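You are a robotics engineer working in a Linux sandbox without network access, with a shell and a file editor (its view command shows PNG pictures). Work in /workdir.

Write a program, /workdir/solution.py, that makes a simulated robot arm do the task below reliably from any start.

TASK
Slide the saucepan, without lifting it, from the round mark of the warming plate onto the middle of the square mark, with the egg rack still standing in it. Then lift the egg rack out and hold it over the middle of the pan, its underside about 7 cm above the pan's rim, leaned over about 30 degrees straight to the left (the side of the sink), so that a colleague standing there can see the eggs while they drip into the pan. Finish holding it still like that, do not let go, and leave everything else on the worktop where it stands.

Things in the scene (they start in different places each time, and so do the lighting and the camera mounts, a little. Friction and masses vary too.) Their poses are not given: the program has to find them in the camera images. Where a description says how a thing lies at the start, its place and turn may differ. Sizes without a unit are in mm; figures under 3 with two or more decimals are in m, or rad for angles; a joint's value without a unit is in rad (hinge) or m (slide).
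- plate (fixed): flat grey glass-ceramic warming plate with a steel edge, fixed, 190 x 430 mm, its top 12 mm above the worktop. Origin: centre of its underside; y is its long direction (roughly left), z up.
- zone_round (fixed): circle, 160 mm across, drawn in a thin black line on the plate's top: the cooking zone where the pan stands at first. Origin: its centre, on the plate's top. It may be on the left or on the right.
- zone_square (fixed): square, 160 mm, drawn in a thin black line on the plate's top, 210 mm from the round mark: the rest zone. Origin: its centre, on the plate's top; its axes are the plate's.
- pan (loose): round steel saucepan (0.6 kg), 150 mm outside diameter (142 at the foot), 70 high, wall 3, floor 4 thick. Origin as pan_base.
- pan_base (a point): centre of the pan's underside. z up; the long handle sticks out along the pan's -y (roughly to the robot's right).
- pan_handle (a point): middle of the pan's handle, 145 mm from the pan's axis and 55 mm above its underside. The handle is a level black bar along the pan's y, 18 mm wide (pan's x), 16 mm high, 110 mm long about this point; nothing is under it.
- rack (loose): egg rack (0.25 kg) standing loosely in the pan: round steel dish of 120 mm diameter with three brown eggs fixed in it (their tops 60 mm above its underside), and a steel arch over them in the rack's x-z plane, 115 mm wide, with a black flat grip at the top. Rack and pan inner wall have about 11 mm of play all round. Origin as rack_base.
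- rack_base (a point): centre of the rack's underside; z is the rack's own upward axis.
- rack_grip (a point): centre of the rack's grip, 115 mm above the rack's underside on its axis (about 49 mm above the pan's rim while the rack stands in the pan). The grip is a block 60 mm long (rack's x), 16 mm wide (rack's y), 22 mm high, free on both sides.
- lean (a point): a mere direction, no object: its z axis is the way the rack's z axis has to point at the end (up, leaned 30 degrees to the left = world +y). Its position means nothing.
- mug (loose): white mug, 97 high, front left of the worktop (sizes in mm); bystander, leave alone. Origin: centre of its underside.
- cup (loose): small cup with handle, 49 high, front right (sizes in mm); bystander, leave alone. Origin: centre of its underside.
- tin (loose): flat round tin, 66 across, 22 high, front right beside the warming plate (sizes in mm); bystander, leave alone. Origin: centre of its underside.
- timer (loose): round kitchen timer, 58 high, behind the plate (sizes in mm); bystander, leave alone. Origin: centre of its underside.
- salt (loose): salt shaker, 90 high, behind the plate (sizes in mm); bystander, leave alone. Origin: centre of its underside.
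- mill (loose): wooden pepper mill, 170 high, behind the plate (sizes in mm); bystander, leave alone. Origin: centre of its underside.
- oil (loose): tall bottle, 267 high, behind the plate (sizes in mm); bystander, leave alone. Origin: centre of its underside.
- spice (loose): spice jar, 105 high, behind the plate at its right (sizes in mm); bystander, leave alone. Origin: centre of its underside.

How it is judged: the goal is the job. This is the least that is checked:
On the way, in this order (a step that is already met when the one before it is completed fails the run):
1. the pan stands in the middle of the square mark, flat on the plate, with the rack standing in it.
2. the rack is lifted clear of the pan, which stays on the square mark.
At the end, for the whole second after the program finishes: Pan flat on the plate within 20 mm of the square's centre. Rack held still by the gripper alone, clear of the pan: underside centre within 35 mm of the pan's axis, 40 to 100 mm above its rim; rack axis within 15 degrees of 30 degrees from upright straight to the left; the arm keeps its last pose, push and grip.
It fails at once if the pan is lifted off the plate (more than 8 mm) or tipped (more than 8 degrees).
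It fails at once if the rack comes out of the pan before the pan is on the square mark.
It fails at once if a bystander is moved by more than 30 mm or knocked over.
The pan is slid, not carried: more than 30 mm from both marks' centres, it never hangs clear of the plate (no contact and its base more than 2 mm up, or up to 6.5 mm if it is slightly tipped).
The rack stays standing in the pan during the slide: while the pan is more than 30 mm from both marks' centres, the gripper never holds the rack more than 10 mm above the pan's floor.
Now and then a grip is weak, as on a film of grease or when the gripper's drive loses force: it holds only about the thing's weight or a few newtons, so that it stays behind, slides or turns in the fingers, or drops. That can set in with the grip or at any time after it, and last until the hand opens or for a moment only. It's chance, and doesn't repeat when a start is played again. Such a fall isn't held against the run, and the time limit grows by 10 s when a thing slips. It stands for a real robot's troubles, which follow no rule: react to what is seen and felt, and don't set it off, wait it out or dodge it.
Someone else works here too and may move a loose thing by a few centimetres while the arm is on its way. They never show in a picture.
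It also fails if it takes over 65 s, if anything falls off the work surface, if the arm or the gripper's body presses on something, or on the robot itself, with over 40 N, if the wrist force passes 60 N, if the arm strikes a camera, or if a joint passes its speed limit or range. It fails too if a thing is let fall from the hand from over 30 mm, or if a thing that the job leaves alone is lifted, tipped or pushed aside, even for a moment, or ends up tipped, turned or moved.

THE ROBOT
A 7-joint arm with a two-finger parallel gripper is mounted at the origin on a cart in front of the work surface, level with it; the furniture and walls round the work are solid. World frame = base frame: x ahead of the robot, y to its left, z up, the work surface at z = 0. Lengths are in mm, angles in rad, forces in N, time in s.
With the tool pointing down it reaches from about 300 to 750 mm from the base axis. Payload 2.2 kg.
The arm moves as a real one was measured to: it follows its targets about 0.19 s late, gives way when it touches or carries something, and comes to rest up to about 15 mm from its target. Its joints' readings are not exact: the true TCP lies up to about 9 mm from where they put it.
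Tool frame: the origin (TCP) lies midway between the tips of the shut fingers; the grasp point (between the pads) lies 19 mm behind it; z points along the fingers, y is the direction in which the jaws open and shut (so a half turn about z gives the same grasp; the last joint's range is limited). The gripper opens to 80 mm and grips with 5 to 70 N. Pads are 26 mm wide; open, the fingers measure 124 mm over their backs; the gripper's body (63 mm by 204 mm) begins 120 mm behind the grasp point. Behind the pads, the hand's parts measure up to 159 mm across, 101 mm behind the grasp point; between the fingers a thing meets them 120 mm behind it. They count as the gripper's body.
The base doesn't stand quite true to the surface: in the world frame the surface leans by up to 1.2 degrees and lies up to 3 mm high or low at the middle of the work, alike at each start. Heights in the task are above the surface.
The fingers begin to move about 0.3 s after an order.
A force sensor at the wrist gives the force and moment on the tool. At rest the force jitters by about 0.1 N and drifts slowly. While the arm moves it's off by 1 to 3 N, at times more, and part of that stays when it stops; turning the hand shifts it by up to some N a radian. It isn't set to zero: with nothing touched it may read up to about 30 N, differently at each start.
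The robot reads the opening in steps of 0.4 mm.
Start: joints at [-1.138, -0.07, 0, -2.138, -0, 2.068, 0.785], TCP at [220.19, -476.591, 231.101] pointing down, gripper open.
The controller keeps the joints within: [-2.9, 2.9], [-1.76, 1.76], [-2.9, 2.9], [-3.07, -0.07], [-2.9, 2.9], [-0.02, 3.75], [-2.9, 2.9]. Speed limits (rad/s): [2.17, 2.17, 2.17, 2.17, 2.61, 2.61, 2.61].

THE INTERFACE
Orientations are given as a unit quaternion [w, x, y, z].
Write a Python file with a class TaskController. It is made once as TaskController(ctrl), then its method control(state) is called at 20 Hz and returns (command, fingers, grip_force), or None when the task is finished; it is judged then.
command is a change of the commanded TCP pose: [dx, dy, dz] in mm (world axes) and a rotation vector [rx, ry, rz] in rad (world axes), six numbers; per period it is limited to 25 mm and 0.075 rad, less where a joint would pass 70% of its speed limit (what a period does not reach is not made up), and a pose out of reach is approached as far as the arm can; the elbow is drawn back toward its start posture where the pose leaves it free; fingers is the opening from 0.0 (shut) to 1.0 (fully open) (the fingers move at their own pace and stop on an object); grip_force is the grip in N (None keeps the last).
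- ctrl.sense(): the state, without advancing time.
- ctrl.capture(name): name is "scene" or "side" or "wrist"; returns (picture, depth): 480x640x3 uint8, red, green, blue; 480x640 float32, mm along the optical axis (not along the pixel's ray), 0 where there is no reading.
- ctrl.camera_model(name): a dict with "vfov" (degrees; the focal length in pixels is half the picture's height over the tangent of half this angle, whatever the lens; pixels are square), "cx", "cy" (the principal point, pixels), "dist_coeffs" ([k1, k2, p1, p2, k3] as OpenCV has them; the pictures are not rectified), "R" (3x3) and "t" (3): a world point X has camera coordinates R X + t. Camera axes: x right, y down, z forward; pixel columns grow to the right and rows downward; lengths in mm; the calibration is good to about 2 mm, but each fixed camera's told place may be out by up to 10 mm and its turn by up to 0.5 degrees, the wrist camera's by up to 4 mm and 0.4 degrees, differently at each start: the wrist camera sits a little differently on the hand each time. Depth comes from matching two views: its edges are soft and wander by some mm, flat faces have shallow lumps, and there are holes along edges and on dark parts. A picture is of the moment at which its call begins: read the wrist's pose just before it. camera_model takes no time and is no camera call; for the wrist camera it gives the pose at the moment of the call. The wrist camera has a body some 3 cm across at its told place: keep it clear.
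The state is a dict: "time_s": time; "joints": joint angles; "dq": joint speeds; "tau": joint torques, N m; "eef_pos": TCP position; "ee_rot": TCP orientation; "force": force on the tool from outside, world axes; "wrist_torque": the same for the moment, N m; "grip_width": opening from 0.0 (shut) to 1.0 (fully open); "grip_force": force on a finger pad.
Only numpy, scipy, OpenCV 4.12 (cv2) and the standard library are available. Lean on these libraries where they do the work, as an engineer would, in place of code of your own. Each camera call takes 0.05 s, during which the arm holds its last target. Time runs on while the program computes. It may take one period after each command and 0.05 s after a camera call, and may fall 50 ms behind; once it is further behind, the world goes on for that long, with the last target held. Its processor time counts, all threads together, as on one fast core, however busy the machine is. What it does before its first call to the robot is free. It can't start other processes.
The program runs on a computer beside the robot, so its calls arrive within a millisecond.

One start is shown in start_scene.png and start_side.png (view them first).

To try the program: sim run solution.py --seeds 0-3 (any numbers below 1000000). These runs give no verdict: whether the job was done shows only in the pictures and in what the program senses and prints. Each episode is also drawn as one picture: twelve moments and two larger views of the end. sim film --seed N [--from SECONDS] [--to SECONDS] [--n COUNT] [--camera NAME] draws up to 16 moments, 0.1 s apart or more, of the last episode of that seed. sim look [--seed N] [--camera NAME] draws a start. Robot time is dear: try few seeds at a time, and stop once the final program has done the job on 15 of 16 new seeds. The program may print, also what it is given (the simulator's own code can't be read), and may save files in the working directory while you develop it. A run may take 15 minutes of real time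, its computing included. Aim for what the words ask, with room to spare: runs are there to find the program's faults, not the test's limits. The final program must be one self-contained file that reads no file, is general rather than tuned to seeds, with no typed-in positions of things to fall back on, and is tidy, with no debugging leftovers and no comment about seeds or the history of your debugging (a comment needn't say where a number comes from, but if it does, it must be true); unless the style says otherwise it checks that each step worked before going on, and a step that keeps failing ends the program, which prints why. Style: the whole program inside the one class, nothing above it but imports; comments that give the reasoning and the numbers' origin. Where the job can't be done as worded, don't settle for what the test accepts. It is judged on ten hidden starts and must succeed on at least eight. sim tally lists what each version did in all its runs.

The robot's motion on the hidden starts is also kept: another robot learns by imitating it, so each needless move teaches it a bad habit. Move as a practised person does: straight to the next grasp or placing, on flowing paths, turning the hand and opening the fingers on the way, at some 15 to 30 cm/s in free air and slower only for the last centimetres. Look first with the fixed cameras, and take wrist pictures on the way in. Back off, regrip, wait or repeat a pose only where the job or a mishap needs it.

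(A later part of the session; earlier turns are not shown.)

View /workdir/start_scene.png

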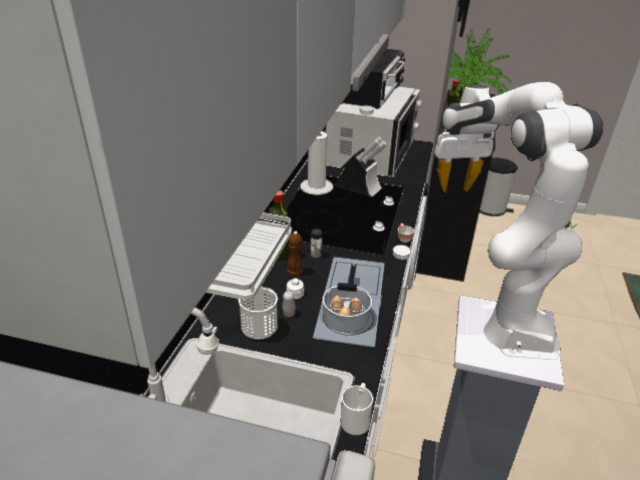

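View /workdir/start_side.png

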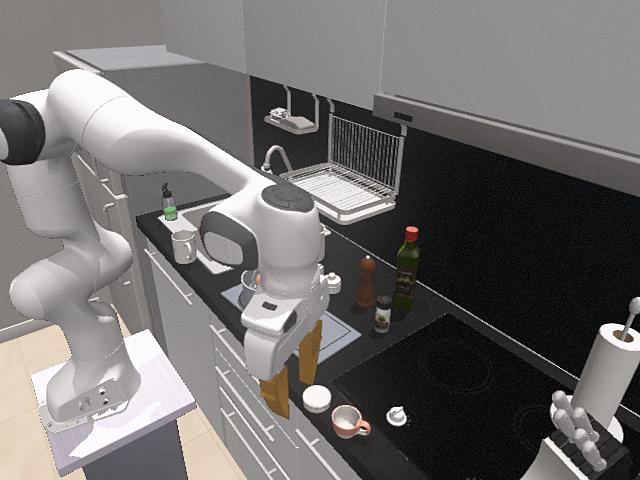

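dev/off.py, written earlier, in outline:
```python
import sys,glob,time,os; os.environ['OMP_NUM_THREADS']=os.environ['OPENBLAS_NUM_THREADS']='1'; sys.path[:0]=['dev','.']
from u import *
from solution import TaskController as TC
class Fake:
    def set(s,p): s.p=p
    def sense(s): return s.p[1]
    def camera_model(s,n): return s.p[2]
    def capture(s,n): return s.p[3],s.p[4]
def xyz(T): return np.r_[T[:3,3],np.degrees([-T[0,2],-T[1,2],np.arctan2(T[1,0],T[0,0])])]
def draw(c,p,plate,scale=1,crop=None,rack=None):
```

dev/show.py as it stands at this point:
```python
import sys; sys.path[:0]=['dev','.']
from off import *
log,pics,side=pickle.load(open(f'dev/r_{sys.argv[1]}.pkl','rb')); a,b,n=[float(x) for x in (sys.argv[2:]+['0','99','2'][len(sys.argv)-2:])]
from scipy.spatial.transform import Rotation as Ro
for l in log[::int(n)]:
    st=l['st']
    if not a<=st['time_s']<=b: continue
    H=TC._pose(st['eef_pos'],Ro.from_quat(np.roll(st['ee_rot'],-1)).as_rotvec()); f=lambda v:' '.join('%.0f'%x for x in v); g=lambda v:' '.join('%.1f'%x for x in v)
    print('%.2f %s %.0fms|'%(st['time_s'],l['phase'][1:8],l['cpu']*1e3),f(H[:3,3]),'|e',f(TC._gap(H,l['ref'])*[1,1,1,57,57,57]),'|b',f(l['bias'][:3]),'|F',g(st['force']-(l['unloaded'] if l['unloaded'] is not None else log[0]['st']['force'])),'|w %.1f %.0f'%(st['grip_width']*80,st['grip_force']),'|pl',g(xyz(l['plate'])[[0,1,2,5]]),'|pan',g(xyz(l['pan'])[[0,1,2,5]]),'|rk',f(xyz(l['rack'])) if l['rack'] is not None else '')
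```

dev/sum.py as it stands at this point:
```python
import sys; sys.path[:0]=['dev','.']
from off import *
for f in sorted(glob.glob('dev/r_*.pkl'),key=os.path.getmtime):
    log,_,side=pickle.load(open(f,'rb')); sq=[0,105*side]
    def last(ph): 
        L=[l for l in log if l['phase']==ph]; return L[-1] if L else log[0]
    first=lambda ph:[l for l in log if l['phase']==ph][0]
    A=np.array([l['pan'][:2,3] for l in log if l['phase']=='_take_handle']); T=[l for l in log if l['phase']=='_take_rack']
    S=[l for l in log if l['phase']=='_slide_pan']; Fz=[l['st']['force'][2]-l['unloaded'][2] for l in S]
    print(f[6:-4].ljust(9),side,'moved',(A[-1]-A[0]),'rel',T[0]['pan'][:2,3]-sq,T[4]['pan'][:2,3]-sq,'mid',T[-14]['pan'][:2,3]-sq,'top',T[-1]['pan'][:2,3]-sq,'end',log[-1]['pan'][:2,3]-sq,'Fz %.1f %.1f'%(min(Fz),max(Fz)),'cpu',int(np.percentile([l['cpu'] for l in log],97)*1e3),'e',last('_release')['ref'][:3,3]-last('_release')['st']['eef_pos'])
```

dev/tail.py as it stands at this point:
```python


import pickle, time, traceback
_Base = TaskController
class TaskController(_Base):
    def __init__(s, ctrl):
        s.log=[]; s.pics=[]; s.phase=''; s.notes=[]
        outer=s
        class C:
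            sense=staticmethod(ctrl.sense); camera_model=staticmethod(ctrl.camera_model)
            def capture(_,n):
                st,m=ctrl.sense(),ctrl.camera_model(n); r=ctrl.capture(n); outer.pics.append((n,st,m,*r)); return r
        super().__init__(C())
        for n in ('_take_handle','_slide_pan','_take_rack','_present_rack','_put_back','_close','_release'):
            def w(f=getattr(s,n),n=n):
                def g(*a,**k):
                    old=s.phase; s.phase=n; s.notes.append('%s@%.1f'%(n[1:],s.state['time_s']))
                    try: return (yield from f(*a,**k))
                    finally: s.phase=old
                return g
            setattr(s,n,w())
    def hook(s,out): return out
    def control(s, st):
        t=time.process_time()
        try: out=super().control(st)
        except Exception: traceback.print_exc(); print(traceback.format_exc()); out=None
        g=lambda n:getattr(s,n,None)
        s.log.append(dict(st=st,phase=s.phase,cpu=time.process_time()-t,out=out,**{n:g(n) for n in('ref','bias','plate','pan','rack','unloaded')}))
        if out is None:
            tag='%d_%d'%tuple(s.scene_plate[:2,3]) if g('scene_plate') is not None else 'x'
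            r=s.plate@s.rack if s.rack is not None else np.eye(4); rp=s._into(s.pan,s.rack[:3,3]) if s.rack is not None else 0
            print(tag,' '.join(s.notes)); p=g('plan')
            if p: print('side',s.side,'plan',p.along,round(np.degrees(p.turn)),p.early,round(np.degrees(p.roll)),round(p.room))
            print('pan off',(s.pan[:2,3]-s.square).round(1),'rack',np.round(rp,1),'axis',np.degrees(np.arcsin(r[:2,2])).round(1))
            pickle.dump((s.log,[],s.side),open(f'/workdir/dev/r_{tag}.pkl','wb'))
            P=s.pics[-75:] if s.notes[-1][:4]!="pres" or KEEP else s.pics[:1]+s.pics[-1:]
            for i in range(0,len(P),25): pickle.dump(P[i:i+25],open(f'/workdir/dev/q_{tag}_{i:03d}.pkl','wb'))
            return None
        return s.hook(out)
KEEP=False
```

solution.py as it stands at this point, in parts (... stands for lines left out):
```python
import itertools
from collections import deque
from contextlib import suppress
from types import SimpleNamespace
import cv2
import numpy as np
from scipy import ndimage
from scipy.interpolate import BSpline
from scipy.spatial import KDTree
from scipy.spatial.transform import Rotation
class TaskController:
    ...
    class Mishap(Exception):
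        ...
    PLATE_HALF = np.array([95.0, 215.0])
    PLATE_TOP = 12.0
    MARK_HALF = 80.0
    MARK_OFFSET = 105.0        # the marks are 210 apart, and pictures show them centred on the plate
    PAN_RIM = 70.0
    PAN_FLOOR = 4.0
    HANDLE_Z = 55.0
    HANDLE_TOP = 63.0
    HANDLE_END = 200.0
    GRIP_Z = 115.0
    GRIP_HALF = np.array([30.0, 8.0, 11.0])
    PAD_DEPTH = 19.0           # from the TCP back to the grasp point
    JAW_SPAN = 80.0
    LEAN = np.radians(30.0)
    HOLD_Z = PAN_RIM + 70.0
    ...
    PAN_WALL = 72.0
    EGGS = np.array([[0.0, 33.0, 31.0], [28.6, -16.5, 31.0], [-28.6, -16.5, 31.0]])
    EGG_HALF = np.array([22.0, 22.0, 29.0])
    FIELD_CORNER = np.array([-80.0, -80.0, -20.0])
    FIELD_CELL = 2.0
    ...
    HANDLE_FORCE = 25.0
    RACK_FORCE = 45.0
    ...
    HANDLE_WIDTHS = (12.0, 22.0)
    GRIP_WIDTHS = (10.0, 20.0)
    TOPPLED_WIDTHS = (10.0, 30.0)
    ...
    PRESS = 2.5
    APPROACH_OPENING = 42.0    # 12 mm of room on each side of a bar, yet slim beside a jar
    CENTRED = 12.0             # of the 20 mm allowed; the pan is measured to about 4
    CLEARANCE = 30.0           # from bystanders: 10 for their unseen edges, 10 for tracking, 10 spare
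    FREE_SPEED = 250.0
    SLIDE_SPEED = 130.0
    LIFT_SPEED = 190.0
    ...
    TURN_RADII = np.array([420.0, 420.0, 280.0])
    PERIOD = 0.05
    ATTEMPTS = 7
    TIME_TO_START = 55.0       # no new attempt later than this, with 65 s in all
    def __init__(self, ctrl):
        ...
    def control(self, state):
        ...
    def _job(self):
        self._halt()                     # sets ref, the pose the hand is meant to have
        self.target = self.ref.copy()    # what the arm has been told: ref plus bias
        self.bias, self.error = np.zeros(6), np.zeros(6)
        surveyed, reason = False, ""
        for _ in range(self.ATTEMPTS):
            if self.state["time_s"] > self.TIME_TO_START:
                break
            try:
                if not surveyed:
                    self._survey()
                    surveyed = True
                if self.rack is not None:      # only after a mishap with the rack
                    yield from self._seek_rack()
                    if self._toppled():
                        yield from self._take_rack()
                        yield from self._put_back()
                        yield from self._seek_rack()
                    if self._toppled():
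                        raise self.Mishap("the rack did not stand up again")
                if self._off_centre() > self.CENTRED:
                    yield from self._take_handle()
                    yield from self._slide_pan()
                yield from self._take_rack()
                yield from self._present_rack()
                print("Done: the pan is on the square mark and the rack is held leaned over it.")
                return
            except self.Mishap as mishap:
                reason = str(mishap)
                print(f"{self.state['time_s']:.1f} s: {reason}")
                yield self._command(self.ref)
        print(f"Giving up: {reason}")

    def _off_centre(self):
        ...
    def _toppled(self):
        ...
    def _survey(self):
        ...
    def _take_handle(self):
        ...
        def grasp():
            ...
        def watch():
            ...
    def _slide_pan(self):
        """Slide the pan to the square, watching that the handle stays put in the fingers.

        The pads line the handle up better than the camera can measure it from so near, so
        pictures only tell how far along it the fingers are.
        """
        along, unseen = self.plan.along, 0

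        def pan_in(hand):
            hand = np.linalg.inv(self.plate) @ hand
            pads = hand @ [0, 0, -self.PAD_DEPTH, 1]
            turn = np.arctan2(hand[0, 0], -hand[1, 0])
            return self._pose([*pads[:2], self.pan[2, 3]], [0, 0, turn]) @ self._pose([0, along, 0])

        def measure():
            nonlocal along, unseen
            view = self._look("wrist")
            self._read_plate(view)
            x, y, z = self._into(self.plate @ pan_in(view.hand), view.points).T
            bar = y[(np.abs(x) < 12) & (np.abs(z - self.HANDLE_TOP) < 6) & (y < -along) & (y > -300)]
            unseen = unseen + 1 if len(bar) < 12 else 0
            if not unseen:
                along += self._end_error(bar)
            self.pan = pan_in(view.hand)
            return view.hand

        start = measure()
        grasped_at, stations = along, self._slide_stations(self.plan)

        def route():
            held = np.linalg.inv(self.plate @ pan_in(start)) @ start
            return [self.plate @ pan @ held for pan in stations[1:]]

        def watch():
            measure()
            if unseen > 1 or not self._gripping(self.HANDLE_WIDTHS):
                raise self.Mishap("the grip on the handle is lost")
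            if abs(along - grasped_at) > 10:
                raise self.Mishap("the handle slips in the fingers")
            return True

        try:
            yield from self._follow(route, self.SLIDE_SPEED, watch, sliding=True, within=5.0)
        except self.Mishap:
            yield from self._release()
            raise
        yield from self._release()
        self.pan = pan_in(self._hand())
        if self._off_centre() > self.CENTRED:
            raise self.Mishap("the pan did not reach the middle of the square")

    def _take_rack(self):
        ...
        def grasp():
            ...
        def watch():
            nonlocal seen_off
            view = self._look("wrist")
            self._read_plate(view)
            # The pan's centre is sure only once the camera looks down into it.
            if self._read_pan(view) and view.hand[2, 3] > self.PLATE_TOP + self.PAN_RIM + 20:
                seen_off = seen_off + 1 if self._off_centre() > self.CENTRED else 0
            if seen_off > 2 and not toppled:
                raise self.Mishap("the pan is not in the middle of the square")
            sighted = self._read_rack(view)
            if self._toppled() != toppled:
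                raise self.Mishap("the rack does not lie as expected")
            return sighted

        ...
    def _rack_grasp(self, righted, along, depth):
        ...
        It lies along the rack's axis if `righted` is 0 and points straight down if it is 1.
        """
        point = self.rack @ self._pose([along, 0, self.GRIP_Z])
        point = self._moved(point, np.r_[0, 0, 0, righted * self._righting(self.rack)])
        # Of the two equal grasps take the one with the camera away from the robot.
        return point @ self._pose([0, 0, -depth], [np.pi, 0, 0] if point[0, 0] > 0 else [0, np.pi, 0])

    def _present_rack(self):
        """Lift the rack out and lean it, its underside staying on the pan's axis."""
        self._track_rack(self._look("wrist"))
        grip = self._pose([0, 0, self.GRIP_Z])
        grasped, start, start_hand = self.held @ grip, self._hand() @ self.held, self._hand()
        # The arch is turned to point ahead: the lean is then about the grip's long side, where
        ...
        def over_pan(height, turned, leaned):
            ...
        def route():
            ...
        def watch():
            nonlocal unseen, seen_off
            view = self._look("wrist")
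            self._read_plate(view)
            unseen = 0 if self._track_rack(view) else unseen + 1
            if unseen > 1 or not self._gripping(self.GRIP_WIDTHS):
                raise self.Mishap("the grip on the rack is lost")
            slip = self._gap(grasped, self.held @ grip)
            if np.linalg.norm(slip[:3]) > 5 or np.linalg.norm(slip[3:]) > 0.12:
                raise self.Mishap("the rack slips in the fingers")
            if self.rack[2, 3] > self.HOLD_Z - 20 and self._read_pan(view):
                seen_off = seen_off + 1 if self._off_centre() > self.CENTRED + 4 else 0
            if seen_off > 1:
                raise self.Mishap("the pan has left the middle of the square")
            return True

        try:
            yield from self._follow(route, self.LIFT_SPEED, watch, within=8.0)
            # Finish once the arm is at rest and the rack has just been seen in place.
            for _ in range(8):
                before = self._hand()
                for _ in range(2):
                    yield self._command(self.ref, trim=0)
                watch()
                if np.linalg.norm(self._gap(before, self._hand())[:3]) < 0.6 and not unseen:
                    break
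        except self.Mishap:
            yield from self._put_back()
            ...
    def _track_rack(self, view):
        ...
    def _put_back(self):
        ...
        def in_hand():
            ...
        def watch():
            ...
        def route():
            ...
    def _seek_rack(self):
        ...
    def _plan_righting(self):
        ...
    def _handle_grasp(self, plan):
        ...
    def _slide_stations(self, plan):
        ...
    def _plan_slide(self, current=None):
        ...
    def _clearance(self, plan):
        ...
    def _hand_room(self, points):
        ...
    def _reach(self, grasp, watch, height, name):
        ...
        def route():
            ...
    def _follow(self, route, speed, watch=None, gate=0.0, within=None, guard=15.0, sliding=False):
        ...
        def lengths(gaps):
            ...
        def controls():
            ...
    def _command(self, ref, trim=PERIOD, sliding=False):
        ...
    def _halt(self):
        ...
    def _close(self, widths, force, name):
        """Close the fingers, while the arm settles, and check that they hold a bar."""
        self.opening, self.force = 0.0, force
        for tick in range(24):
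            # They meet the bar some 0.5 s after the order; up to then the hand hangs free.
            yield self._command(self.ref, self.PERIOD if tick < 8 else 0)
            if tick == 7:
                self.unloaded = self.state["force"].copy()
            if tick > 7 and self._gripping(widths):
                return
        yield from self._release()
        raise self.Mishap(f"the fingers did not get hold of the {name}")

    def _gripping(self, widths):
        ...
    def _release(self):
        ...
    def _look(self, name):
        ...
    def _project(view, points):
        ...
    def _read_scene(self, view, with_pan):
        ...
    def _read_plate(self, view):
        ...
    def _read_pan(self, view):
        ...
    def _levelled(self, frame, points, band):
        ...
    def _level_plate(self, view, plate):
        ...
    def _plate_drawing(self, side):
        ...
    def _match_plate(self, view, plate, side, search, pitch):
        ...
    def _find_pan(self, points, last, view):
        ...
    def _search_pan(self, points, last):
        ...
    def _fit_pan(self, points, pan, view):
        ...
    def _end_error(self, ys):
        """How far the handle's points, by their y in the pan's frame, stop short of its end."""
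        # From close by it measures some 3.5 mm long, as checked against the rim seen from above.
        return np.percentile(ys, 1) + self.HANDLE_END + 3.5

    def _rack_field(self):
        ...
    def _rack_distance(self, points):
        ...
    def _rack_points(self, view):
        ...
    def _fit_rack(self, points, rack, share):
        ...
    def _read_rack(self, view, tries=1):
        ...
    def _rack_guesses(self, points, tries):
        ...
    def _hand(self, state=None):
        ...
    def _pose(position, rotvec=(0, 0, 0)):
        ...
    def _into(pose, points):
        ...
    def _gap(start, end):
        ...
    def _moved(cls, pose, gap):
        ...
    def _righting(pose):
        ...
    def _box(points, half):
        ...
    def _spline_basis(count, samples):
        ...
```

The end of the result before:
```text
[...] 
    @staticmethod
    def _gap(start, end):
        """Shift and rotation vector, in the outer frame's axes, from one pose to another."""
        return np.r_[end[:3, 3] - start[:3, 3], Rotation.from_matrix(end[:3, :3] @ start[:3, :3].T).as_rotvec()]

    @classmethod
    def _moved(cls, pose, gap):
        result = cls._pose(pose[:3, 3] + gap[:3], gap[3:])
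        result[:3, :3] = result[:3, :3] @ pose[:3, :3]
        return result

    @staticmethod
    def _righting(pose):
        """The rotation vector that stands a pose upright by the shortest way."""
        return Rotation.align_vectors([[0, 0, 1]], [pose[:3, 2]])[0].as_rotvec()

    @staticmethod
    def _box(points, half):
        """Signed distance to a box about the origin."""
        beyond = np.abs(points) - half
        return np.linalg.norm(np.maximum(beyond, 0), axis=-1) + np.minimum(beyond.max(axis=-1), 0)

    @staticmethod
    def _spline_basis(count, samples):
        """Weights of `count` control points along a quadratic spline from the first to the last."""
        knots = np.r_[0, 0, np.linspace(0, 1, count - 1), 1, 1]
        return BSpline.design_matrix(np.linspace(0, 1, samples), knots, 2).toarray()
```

```bash
cd /workdir; python3 - <<'E'
exec(open('dev/ed.py').read())
rep("""        # From close by it measures some 3.5 mm long, as checked against the rim seen from above.
        return np.percentile(ys, 1) + self.HANDLE_END + 3.5""","""        ys = np.sort(ys)
        gaps = np.flatnonzero(np.diff(ys) > 15)
        if len(gaps):
            ys = ys[gaps[-1] + 1:]       # what lies beyond a gap is some other thing
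        # From close by it measures some 3.5 mm long, as checked against the rim seen from above.
        return np.percentile(ys, 1) + self.HANDLE_END + 3.5""")
rep("(y < -along) & (y > -300)]","(y < -along - 15) & (y > -300)]")
rep("seen_off = seen_off + 1 if self._off_centre() > self.CENTRED else 0","seen_off = seen_off + 1 if self._off_centre() > self.CENTRED + 2 else 0")
rep("self.CENTRED + 4 else 0","self.CENTRED + 5 else 0")
rep("""        for tick in range(24):""","""        firm = 0
        for tick in range(24):""")
rep("""            if tick > 7 and self._gripping(widths):
                return
""","""            firm = firm + 1 if self._gripping(widths) else 0
            if tick > 7 and firm > 1:
                return
""")
rep("""                    break
        except self.Mishap:
            yield from self._put_back()""","""                    break
            if self.state["grip_force"] < 0.7 * self.force:
                raise self.Mishap("the grip on the rack has weakened")
        except self.Mishap:
            yield from self._put_back()""")
save()
E
sed -i "s/'rack','unloaded')/'rack','unloaded','held')/" dev/tail.py; rm -f dev/r_* dev/q_*; cat solution.py dev/tail.py > dev/logged.py; sim run dev/logged.py --seeds 100-111 | grep -v drawn | grep -v printed; python3 dev/sum.py
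cat > dev/slip.py <<'E'
import sys; sys.path[:0]=['dev','.']
from off import *
for f in sorted(glob.glob('dev/r_*.pkl'),key=os.path.getmtime):
    log=pickle.load(open(f,'rb'))[0]; L=[l for l in log if l['phase']=='_present_rack']; g=TC._pose([0,0,115]); S=np.array([TC._gap(L[0]['held']@g,l['held']@g) for l in L])
    P=np.array([l['st']['eef_pos'] for l in log]); t=np.array([l['st']['time_s'] for l in log]); v=np.linalg.norm(np.diff(P,axis=0),axis=1)/np.diff(t)
    print(f,'slip %.1f mm %.3f rad'%(np.linalg.norm(S[:,:3],axis=1).max(),np.linalg.norm(S[:,3:],axis=1).max()),'minF %.0f'%min(l['st']['grip_force'] for l in L),'bias',np.abs([l['bias'][:3] for l in log]).max(0),'vmax %d'%v.max(),'vend %.1f'%v[-1],'q7 %.2f'%max(l['st']['joints'][6] for l in log))
E
python3 dev/slip.py
```

```text
seed 100: ran (13.75 s)
  peaks (forces smoothed over 0.04 s; joint_speed as a share of its limit): {'wrist_N': 4.44, 'joint_speed': 0.4}
    Done: the pan is on the square mark and the rack is held leaned over it.
    500_31 take_handle@0.0 close@3.3 slide_pan@4.0 release@6.0 take_rack@6.3 close@9.2 present_rack@9.8
    side -1 plan 135.0 0 False 0 105
    pan off [4.6 1. ] rack [  3.1   1.  139. ] axis [ 0.3 30. ]
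seed 101: ran (13.97 s, 0.07 s of it while the program computed)
  peaks (forces smoothed over 0.04 s; joint_speed as a share of its limit): {'wrist_N': 4.38, 'joint_speed': 0.39}
    Done: the pan is on the square mark and the rack is held leaned over it.
    471_6 take_handle@0.0 close@3.2 slide_pan@3.9 release@5.9 take_rack@6.3 close@9.3 present_rack@10.0
    side -1 plan 135.0 0 False 0 106
    pan off [5.  3.3] rack [  0.5  -1.3 142.1] axis [-0.2 30.5]
seed 102: ran (13.6 s, 0.05 s of it while the program computed)
  peaks (forces smoothed over 0.04 s; joint_speed as a share of its limit): {'wrist_N': 4.47, 'joint_speed': 0.41}
    Done: the pan is on the square mark and the rack is held leaned over it.
    478_-8 take_handle@0.0 close@3.3 slide_pan@4.0 release@6.0 take_rack@6.3 close@9.0 present_rack@9.7
    side -1 plan 135.0 0 False 0 75
    pan off [4.6 3.3] rack [ -2.1  -1.1 143.3] axis [-0.3 30.3]
seed 103: ran (13.39 s, 0.09 s of it while the program computed)
  peaks (forces smoothed over 0.04 s; joint_speed as a share of its limit): {'wrist_N': 5.01, 'joint_speed': 0.41}
    Done: the pan is on the square mark and the rack is held leaned over it.
    506_-43 take_handle@0.0 close@2.6 slide_pan@3.2 release@5.2 take_rack@5.6 close@8.7 present_rack@9.4
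    side 1 plan 155.0 0 False 0 89
    pan off [0.7 7.1] rack [  5.3   2.8 136.4] axis [ 0.2 30. ]
seed 104: ran (15.9 s)
  peaks (forces smoothed over 0.04 s; joint_speed as a share of its limit): {'wrist_N': 5.34, 'joint_speed': 0.45}
    10.2 s: the grip on the rack is lost
    Done: the pan is on the square mark and the rack is held leaned over it.
    481_13 take_handle@0.0 close@2.4 slide_pan@3.0 release@5.0 take_rack@5.5 close@8.3 present_rack@9.1 put_back@9.3 release@9.7 take_rack@10.2 close@11.2 present_rack@11.9
    side 1 plan 155.0 0 False 0 86
    pan off [1.9 6.6] rack [  5.    3.4 136.8] axis [ 0.2 30.1]
seed 105: ran (16.27 s, 0.07 s of it while the program computed)
  peaks (forces smoothed over 0.04 s; joint_speed as a share of its limit): {'wrist_N': 5.33, 'joint_speed': 0.41}
    10.4 s: the grip on the rack is lost
    Done: the pan is on the square mark and the rack is held leaned over it.
    512_45 take_handle@0.0 close@2.9 slide_pan@3.6 release@5.6 take_rack@6.0 close@8.6 present_rack@9.3 put_back@9.6 release@9.9 take_rack@10.4 close@11.5 present_rack@12.2
    side 1 plan 155.0 0 False 0 100
    pan off [-2.3  7.7] rack [  6.7   1.5 137.8] axis [ 0.1 30.4]
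seed 106: ran (12.81 s, 0.11 s of it while the program computed)
  peaks (forces smoothed over 0.04 s; joint_speed as a share of its limit): {'wrist_N': 5.0, 'joint_speed': 0.44}
    Done: the pan is on the square mark and the rack is held leaned over it.
    490_-20 take_handle@0.0 close@2.5 slide_pan@3.2 release@5.2 take_rack@5.6 close@8.2 present_rack@8.9
    side 1 plan 155.0 0 False 0 137
    pan off [1.3 5.5] rack [  4.1   3.1 138.1] axis [ 0.3 30.1]
seed 107: ran (13.14 s, 0.09 s of it while the program computed)
  peaks (forces smoothed over 0.04 s; joint_speed as a share of its limit): {'wrist_N': 4.61, 'joint_speed': 0.41}
    Done: the pan is on the square mark and the rack is held leaned over it.
    496_-8 take_handle@0.0 close@2.6 slide_pan@3.3 release@5.3 take_rack@5.7 close@8.5 present_rack@9.2
    side 1 plan 155.0 0 False 0 61
    pan off [-0.8  6.2] rack [  5.7   2.2 136. ] axis [ 0.4 29.9]
seed 108: ran (12.8 s, 0.05 s of it while the program computed)
  peaks (forces smoothed over 0.04 s; joint_speed as a share of its limit): {'wrist_N': 5.02, 'joint_speed': 0.49}
    Done: the pan is on the square mark and the rack is held leaned over it.
    483_-30 take_handle@0.0 close@2.5 slide_pan@3.1 release@5.1 take_rack@5.5 close@8.2 present_rack@8.8
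    side 1 plan 155.0 0 False 0 75
    pan off [2.1 6. ] rack [  4.    3.4 137.3] axis [ 0.3 29.7]
seed 109: ran (13.55 s)
  peaks (forces smoothed over 0.04 s; joint_speed as a share of its limit): {'wrist_N': 4.79, 'joint_speed': 0.4}
    Done: the pan is on the square mark and the rack is held leaned over it.
    494_-32 take_handle@0.0 close@3.5 slide_pan@4.1 release@6.1 take_rack@6.5 close@9.1 present_rack@9.8
    side -1 plan 135.0 0 False 0 49
    pan off [-0.2  1.8] rack [ -4.1  -0.9 143.9] axis [-0.4 30.4]
seed 110: ran (13.0 s, 0.05 s of it while the program computed)
  peaks (forces smoothed over 0.04 s; joint_speed as a share of its limit): {'wrist_N': 5.0, 'joint_speed': 0.41}
    Done: the pan is on the square mark and the rack is held leaned over it.
    524_-18 take_handle@0.0 close@2.6 slide_pan@3.2 release@5.3 take_rack@5.7 close@8.3 present_rack@9.1
    side 1 plan 155.0 0 False 0 92
    pan off [0.7 7. ] rack [  6.3   1.  137.7] axis [ 0.  30.2]
seed 111: ran (16.65 s, 0.05 s of it while the program computed)
  peaks (forces smoothed over 0.04 s; joint_speed as a share of its limit): {'wrist_N': 4.97, 'joint_speed': 0.41}
    11.1 s: the grip on the rack is lost
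    Done: the pan is on the square mark and the rack is held leaned over it.
    514_-33 take_handle@0.0 close@3.5 slide_pan@4.2 release@6.2 take_rack@6.5 close@9.3 present_rack@10.0 put_back@10.2 release@10.6 take_rack@11.1 close@12.2 present_rack@12.8
    side -1 plan 135.0 0 False 0 42
    pan off [2.1 2.8] rack [ -5.3  -0.8 141.9] axis [-0.4 29.9]
12 run
478_-8    -1 moved [ 2.9 -0.3] rel [4.7 0. ] [ 2.3 -0.9] mid [ 3.6 -0.7] top [ 4.2 -0. ] end [4.6 3.3] Fz -1.3 2.6 cpu 72 e [-2.   1.2  1.9]
506_-43   1 moved [1.6 0.9] rel [-0.8  2.3] [-1.5  1.7] mid [-0.6  4. ] top [-0.5  5.3] end [0.7 7.1] Fz -0.6 3.5 cpu 68 e [ 1.4 -0.7 -1.7]
471_6     -1 moved [-0.3 -2.9] rel [ 5.5 -2.1] [ 3.8 -2.6] mid [ 4.1 -1.3] top [4.7 0.4] end [5.  3.3] Fz -0.9 3.6 cpu 70 e [-4.5  2.5  1.6]
481_13    1 moved [ 4.2 -1.7] rel [3.3 1.3] [1.3 1.1] mid [1.7 4.7] top [1.6 4.3] end [1.9 6.6] Fz 0.1 4.1 cpu 69 e [-0.8  2.2  0.7]
490_-20   1 moved [ 6.  -1.3] rel [1.7 1.4] [0.4 1.1] mid [0.2 1.1] top [0.7 3.7] end [1.3 5.5] Fz -0.5 3.8 cpu 73 e [ 0.5 -0.1 -2.3]
500_31    -1 moved [ 2.  -5.1] rel [ 5.6 -1.6] [ 2.8 -2.5] mid [ 4.1 -3.4] top [ 4.3 -1.8] end [4.6 1. ] Fz -1.5 3.2 cpu 70 e [-3.8  2.2  2.1]
496_-8    1 moved [2.8 0.4] rel [0.5 1.9] [-1.1  1.1] mid [-2.3  1.8] top [-1.8  4.1] end [-0.8  6.2] Fz -0.3 4.2 cpu 69 e [ 0.8 -0.4 -3. ]
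483_-30   1 moved [0.6 1.1] rel [3.1 1.7] [1.1 1.4] mid [0.8 2. ] top [1.3 4.8] end [2.1 6. ] Fz -2.0 3.9 cpu 68 e [ 1.1 -0.9 -2.2]
494_-32   -1 moved [ 6.1 -3.5] rel [ 1. -0.] [-2.2 -1.1] mid [-1.6 -1.5] top [-1.4 -1.2] end [-0.2  1.8] Fz -0.4 2.6 cpu 70 e [-0.6  0.7  2.5]
524_-18   1 moved [12.9 -0.8] rel [3.2 1.6] [0.8 1. ] mid [0.2 2.4] top [0.4 4.1] end [0.7 7. ] Fz -0.4 3.6 cpu 78 e [ 0.2 -0.7 -3.1]
512_45    1 moved [ 5.6 -0.9] rel [-3.1  2. ] [-3.6  2.1] mid [-2.7  5.3] top [-2.5  5.1] end [-2.3  7.7] Fz 0.6 3.8 cpu 77 e [-1.4  2.4 -0.7]
514_-33   -1 moved [ 4.5 -4.7] rel [ 0.9 -1. ] [-0.4 -1.2] mid [1.3 0.3] top [1.1 0.5] end [2.1 2.8] Fz -0.7 2.7 cpu 77 e [-5.7  2.2  5.7]
dev/r_478_-8.pkl slip 0.9 mm 0.008 rad minF 45 bias [10.9  9.2 14.8] vmax 273 vend 2.0 q7 2.26
dev/r_506_-43.pkl slip 0.7 mm 0.009 rad minF 45 bias [ 9.6 11.5  9.3] vmax 281 vend 1.6 q7 2.27
dev/r_471_6.pkl slip 0.6 mm 0.010 rad minF 45 bias [10.  14.5 14.1] vmax 274 vend 1.3 q7 2.41
dev/r_481_13.pkl slip 6.4 mm 0.013 rad minF 17 bias [10.5  9.4  9.3] vmax 277 vend 1.7 q7 2.55
dev/r_490_-20.pkl slip 0.5 mm 0.007 rad minF 45 bias [ 9.9 10.   8.7] vmax 291 vend 1.6 q7 2.37
dev/r_500_31.pkl slip 0.6 mm 0.009 rad minF 45 bias [10.9 11.4 14.1] vmax 274 vend 3.1 q7 2.56
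dev/r_496_-8.pkl slip 0.6 mm 0.007 rad minF 45 bias [9.8 9.9 7.5] vmax 269 vend 1.4 q7 2.19
dev/r_483_-30.pkl slip 0.7 mm 0.023 rad minF 45 bias [10.2 12.1 10.2] vmax 272 vend 1.3 q7 2.38
dev/r_494_-32.pkl slip 0.8 mm 0.009 rad minF 45 bias [11.2  8.8 15.9] vmax 274 vend 2.9 q7 2.26
dev/r_524_-18.pkl slip 0.5 mm 0.008 rad minF 45 bias [10.3 11.  10.3] vmax 271 vend 1.9 q7 2.32
dev/r_512_45.pkl slip 7.2 mm 0.020 rad minF 5 bias [10.3  9.6  8.7] vmax 273 vend 2.0 q7 2.52
dev/r_514_-33.pkl slip 1.3 mm 0.017 rad minF 18 bias [11.7 10.5 16. ] vmax 275 vend 1.3 q7 2.35
```

```bash
cd /workdir; python3 dev/show.py 481_13 8.85 12 1 | cut -c1-82,130-175 | head -24; echo; python3 dev/show.py 512_45 9.1 10.5 1 | cut -c1-82,130-175; echo; python3 dev/show.py 514_-33 9.8 11.2 1 | cut -c1-86,130-175
```

```text
8.85 close 3ms| 492 119 110 |e -2 -0 4 0 -0 -1 |b 3 -0 2 |F -0.4 -0.2 -0.5 |w 26.5-6.7 |rk -2 108 4 -0 -0 8
8.90 close 0ms| 492 120 110 |e -2 -1 4 0 -0 -1 |b 3 -0 2 |F -0.1 0.2 -0.4 |w 21.6 6.7 |rk -2 108 4 -0 -0 8
8.95 close 1ms| 492 120 111 |e -2 -1 3 0 -0 -1 |b 3 -0 2 |F -0.2 -0.5 -0.0 |w 16.4-6.7 |rk -2 108 4 -0 -0 8
9.00 close 2ms| 492 120 111 |e -2 -1 3 0 -0 -1 |b 3 -0 2 |F 0.1 -0.4 -1.4 |w 13.6 -6.7 |rk -2 108 4 -0 -0 8
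9.05 present 35ms| 492 120 111 |e -2 -1 7 0 -0 -1 |b 2 -0 2 |F 0.0 0.1 -0.5 |w 13.2 -6.7 |rk -3 110 4 -1 -0 9
9.15 present 45ms| 492 120 111 |e -1 -0 13 0 0 -1 |b 2 -1 3 |F -0.1 -0.1 -0.6 |w 1-0.2 -6.7 |rk -2 109 4 -1 -0 9
9.25 present 3ms| 492 120 111 |e -0 -0 23 0 0 -0 |b 1 -1 4 |F 0.1 0.1 -1.9 |w 14.72 -6.7 |rk -2 109 4 -1 -0 9
9.30 put_bac 43ms| 492 120 111 |e -0 -0 23 0 0 -0 |b 1 -1 5 |F -0.4 0.4 -2.2 |w 140.2 -6.7 |rk -3 109 4 -0 -0 9
9.40 put_bac 1ms| 494 120 114 |e -2 -0 20 0 0 -0 |b 0 -1 5 |F -0.4 0.4 -2.6 |w 14..2 -6.7 |rk -3 109 4 -0 -0 9
9.45 put_bac 3ms| 494 119 118 |e -2 0 16 0 1 -0 |b -0 -1 6 |F -0.1 0.7 -2.4 |w 14..2 -6.7 |rk -3 109 4 -0 -0 9
9.50 put_bac 1ms| 495 119 121 |e -3 0 13 0 1 -0 |b -1 -1 6 |F -0.0 0.6 -2.0 |w 14..2 -6.7 |rk -3 109 4 -0 -0 9
9.55 put_bac 0ms| 495 119 125 |e -3 1 9 0 1 -0 |b -1 -1 7 |F -0.2 0.2 -1.7 |w 14.32 -6.7 |rk -3 109 4 -0 -0 9
9.60 put_bac 3ms| 495 118 128 |e -3 1 7 0 1 -0 |b -2 -1 8 |F -0.3 0.3 -1.6 |w 14.32 -6.7 |rk -3 109 4 -0 -0 9
9.65 release 74ms| 495 118 130 |e -3 1 4 0 1 -0 |b -2 -1 8 |F 0.4 0.4 -1.6 |w 14.0 -6.7 |rk -2 109 4 -0 0 9
9.75 release 1ms| 494 118 132 |e -2 2 2 0 1 -0 |b -2 -1 8 |F 0.2 0.2 -1.5 |w 13.6 -6.7 |rk -2 109 4 -0 0 9
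9.80 release 1ms| 493 117 133 |e -1 2 1 0 1 -0 |b -2 -1 8 |F 0.2 0.4 -1.5 |w 13.6 -6.7 |rk -2 109 4 -0 0 9
9.85 release 1ms| 493 117 133 |e -1 2 1 0 1 -0 |b -2 -1 8 |F 0.5 0.2 -2.0 |w 13.6 -6.7 |rk -2 109 4 -0 0 9
9.90 release 1ms| 493 117 133 |e -1 2 1 0 1 -0 |b -2 -1 8 |F 0.3 0.2 -1.6 |w 13.6 -6.7 |rk -2 109 4 -0 0 9
9.95 release 1ms| 493 117 133 |e -1 2 1 0 1 -0 |b -2 -1 8 |F 0.3 0.3 -1.4 |w 13.6 -6.7 |rk -2 109 4 -0 0 9
10.00 release 3ms| 493 117 133 |e -1 2 1 0 1 -0 |b -2 -1 8 |F 0.2 0.1 -1.5 |w 13.6 -6.7 |rk -2 109 4 -0 0 9
10.05 release 0ms| 493 117 133 |e -1 2 1 0 1 -0 |b -2 -1 8 |F 0.1 0.1 -1.3 |w 15.7-6.7 |rk -2 109 4 -0 0 9
10.10 release 1ms| 493 117 133 |e -1 2 1 0 1 -0 |b -2 -1 8 |F -0.1 -0.1 -0.4 |w 192 -6.7 |rk -2 109 4 -0 0 9
10.15  3ms| 493 117 134 |e -1 2 1 0 1 -0 |b -2 -0 8 |F -0.2 0.0 -0.3 |w 24.4 0 |plrk -2 109 4 -0 0 9
10.20 take_ra 92ms| 493 117 134 |e -1 2 4 0 1 -0 |b -2 0 8 |F -0.0 0.1 -0.5 |w 29. -6.8 |rk -3 107 4 0 -0 9

9.12 close 1ms| 513 154 110 |e -4 -2 4 -0 -0 -1 |b 4 -0 2 |F -0.1 -0.3 0.3 |w 26.5 -4.7 |rk -6 110 4 0 -0 0
9.18 close 1ms| 512 154 111 |e -4 -2 4 -0 -0 -1 |b 4 -0 2 |F -0.3 -0.2 0.2 |w 21.6 -4.7 |rk -6 110 4 0 -0 0
9.22 close 1ms| 512 154 111 |e -4 -2 3 -0 -0 -1 |b 4 -0 2 |F -0.1 -0.1 -0.2 |w 16.4 -4.7 |rk -6 110 4 0 -0 0
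9.28 close 0ms| 512 154 111 |e -4 -1 3 -0 -0 -1 |b 4 -0 2 |F -0.1 0.2 -1.1 |w 13.64 -4.7 |rk -6 110 4 0 -0 0
9.32 present 41ms| 511 154 111 |e -3 -1 7 -0 -0 -1 |b 3 -0 3 |F -0.0 -0.1 0.1 |w 1-0.4 -4.7 |rk -7 108 4 -0 0 3
9.43 present 47ms| 511 154 111 |e -1 -1 13 0 0 -1 |b 3 -1 4 |F 0.2 0.2 -0.4 |w 13..4 -4.7 |rk -7 107 4 -1 0 3
9.53 present 3ms| 512 154 111 |e -0 0 23 0 0 -0 |b 2 -1 4 |F -0.2 -0.2 -0.5 |w 15.4 -4.7 |rk -7 107 4 -1 0 3
9.57 put_bac 60ms| 512 154 112 |e -1 0 22 0 0 -0 |b 1 -1 5 |F -0.3 -0.0 -0.7 |w 15.4 -4.7 |rk -7 107 4 -1 0 3
9.68 put_bac 2ms| 514 154 116 |e -3 0 18 0 1 -0 |b 1 -1 5 |F 0.1 -0.1 -1.4 |w 15.7 -4.7 |rk -7 107 4 -1 0 3
9.72 put_bac 0ms| 515 154 120 |e -4 0 14 0 1 -0 |b -0 -1 6 |F 0.0 0.1 0.2 |w 15.7 -4.7 |rk -7 107 4 -1 0 3
9.78 put_bac 1ms| 516 154 124 |e -4 1 10 0 1 -0 |b -1 -1 6 |F -0.3 -0.3 0.0 |w 15.4 -4.7 |rk -7 107 4 -1 0 3
9.82 put_bac 1ms| 516 153 128 |e -5 1 6 0 1 -0 |b -2 -1 7 |F -0.2 0.1 0.5 |w 15.3 -4.7 |rk -7 107 4 -1 0 3
9.88 put_bac 3ms| 516 153 131 |e -4 1 3 0 2 -0 |b -2 -1 7 |F 0.1 0.0 0.4 |w 15.3 44.7 |rk -7 107 4 -1 0 3
9.93 release 89ms| 515 153 133 |e -4 1 1 0 2 -0 |b -2 -1 7 |F -0.3 -0.2 -0.1 |w 15.4 -4.7 |rk -7 106 4 -1 0 3
10.03 release 2ms| 514 152 135 |e -2 2 -1 0 1 -0 |b -2 -1 7 |F 0.2 0.2 -0.1 |w 15.4 -4.7 |rk -7 106 4 -1 0 3
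10.07 release 1ms| 513 152 135 |e -2 2 -1 0 1 -0 |b -2 -1 7 |F 0.3 0.0 0.1 |w 15.3 -4.7 |rk -7 106 4 -1 0 3
10.12 release 3ms| 513 152 135 |e -2 2 -1 0 1 -0 |b -2 -1 7 |F 0.0 0.2 0.2 |w 15.3 -4.7 |rk -7 106 4 -1 0 3
10.18 release 4ms| 513 152 135 |e -1 2 -1 0 1 -0 |b -2 -1 7 |F 0.1 0.1 0.4 |w 15.3 -4.7 |rk -7 106 4 -1 0 3
10.22 release 1ms| 513 152 135 |e -1 2 -1 0 1 -0 |b -2 -1 7 |F 0.0 0.3 0.6 |w 15.3 -4.7 |rk -7 106 4 -1 0 3
10.28 release 1ms| 513 152 135 |e -1 2 -1 0 1 -0 |b -2 -1 7 |F -0.0 0.3 0.5 |w 15.4 -4.7 |rk -7 106 4 -1 0 3
10.32 release 3ms| 513 152 135 |e -1 2 -1 0 1 -0 |b -2 -1 7 |F -0.1 -0.1 0.4 |w 17.4 -4.7 |rk -7 106 4 -1 0 3
10.38  1ms| 512 152 135 |e -1 3 -1 0 1 -0 |b -3 -1 7 |F -0.2 -0.2 0.0 |w 21.3 0 |p |rk -7 106 4 -1 0 3
10.43 take_ra 132ms| 512 151 135 |e -1 3 3 0 1 -0 |b -3 0 7 |F -0.1 0.0 0.0 |w 25.3 -4.8 |rk -8 106 4 0 -0 2

9.80 close 1ms| 520 -144 115 |e 1 -0 -1 -1 0 -0 |b 8 -3 1 |F 0.6 0.1 0.1 |w 26.5 0 |pl-2.2 |rk 1 -106 4 -0 -0 9
9.85 close 2ms| 521 -144 115 |e -0 -0 -1 -0 0 -0 |b 8 -3 1 |F 0.6 -0.1 0.1 |w 21.6 0 |4 -2.2 |rk 1 -106 4 -0 -0 9
9.90 close 1ms| 522 -144 115 |e -1 -1 -1 -0 1 -0 |b 8 -3 1 |F 0.5 -0.2 -0.2 |w 16.4 0 .4 -2.2 |rk 1 -106 4 -0 -0 9
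9.95 close 1ms| 522 -144 115 |e -1 -1 -1 -0 1 -0 |b 8 -3 1 |F 0.6 0.2 0.1 |w 13.6 45 |4 -2.2 |rk 1 -106 4 -0 -0 9
10.00 present 38ms| 522 -144 115 |e -1 -1 2 -0 0 -0 |b 8 -3 1 |F -0.0 0.2 0.4 |w 13.6  -0.4 -2.2 |rk 2 -106 3 -0 -0 10
10.10 present 65ms| 522 -144 115 |e -1 -1 9 -0 0 -0 |b 7 -3 1 |F -0.2 0.3 0.7 |w 13.6  -0.4 -2.2 |rk 1 -107 4 -0 -0 10
10.20 present 3ms| 523 -144 115 |e -1 0 19 0 0 -1 |b 7 -3 0 |F 0.3 -0.0 -0.7 |w 14.3 1-0.4 -2.2 |rk 1 -107 4 -0 -0 10
10.25 put_bac 58ms| 523 -144 115 |e -1 0 19 0 0 -1 |b 7 -4 1 |F -0.1 0.1 -1.4 |w 14.3  -0.4 -2.2 |rk 2 -107 4 -0 -0 10
10.35 put_bac 3ms| 524 -145 117 |e -2 1 17 0 0 -1 |b 6 -3 1 |F -0.1 0.5 -2.0 |w 14.3 1-0.4 -2.2 |rk 2 -107 4 -0 -0 10
10.40 put_bac 2ms| 526 -145 119 |e -4 1 15 0 1 -0 |b 6 -3 1 |F -0.0 0.5 -1.6 |w 14.3 1-0.4 -2.2 |rk 2 -107 4 -0 -0 10
10.45 put_bac 1ms| 528 -146 121 |e -6 2 13 0 1 -0 |b 5 -3 2 |F 0.1 0.2 -1.4 |w 14.3 180.4 -2.2 |rk 2 -107 4 -0 -0 10
10.50 put_bac 3ms| 529 -146 123 |e -7 2 11 0 1 -0 |b 4 -3 3 |F 0.7 0.5 -1.2 |w 14.3 180.4 -2.2 |rk 2 -107 4 -0 -0 10
10.55 put_bac 3ms| 529 -146 124 |e -7 3 10 0 1 -0 |b 3 -2 4 |F 0.4 0.0 -1.2 |w 14.3 180.4 -2.2 |rk 2 -107 4 -0 -0 10
10.60 release 69ms| 529 -146 125 |e -7 3 9 0 1 -0 |b 3 -2 4 |F 0.7 0.2 -1.4 |w 14.3 180.4 -2.2 |rk 6 -109 4 -0 0 10
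10.70 release 1ms| 529 -146 126 |e -7 2 8 0 1 -0 |b 3 -2 4 |F 1.0 0.1 -1.5 |w 14.3 18 .4 -2.2 |rk 6 -109 4 -0 0 10
10.75 release 2ms| 528 -146 127 |e -6 2 7 0 0 -0 |b 3 -2 4 |F 1.0 -0.2 -1.8 |w 14.3 180.4 -2.2 |rk 6 -109 4 -0 0 10
10.80 release 3ms| 528 -146 127 |e -6 2 7 0 0 -0 |b 3 -2 4 |F 0.8 -0.1 -1.5 |w 14.0 180.4 -2.2 |rk 6 -109 4 -0 0 10
10.85 release 1ms| 528 -146 128 |e -6 2 6 0 0 -0 |b 3 -2 4 |F 1.0 0.2 -1.4 |w 14.0 18 .4 -2.2 |rk 6 -109 4 -0 0 10
10.90 release 2ms| 528 -146 128 |e -6 2 6 0 0 -0 |b 3 -2 4 |F 0.8 0.2 -1.5 |w 14.0 18 .4 -2.2 |rk 6 -109 4 -0 0 10
10.95 release 1ms| 528 -146 128 |e -6 2 6 0 0 -0 |b 3 -2 4 |F 0.7 0.1 -1.7 |w 14.0 18 .4 -2.2 |rk 6 -109 4 -0 0 10
11.00 release 2ms| 528 -146 128 |e -6 2 6 0 0 -0 |b 3 -2 4 |F 0.5 0.2 -0.5 |w 16.4 0 |4 -2.2 |rk 6 -109 4 -0 0 10
11.05  3ms| 528 -146 128 |e -6 2 5 0 0 -0 |b 2 -2 5 |F 0.4 -0.1 -0.2 |w 20.2 0 |pl 519 |rk 6 -109 4 -0 0 10
11.10 take_ra 129ms| 528 -146 129 |e -6 3 8 0 0 -0 |b 1 -1 6 |F 0.5 -0.2 -0.2 |w 24.8 -0.4 -2.3 |rk 6 -110 4 0 -0 10
```

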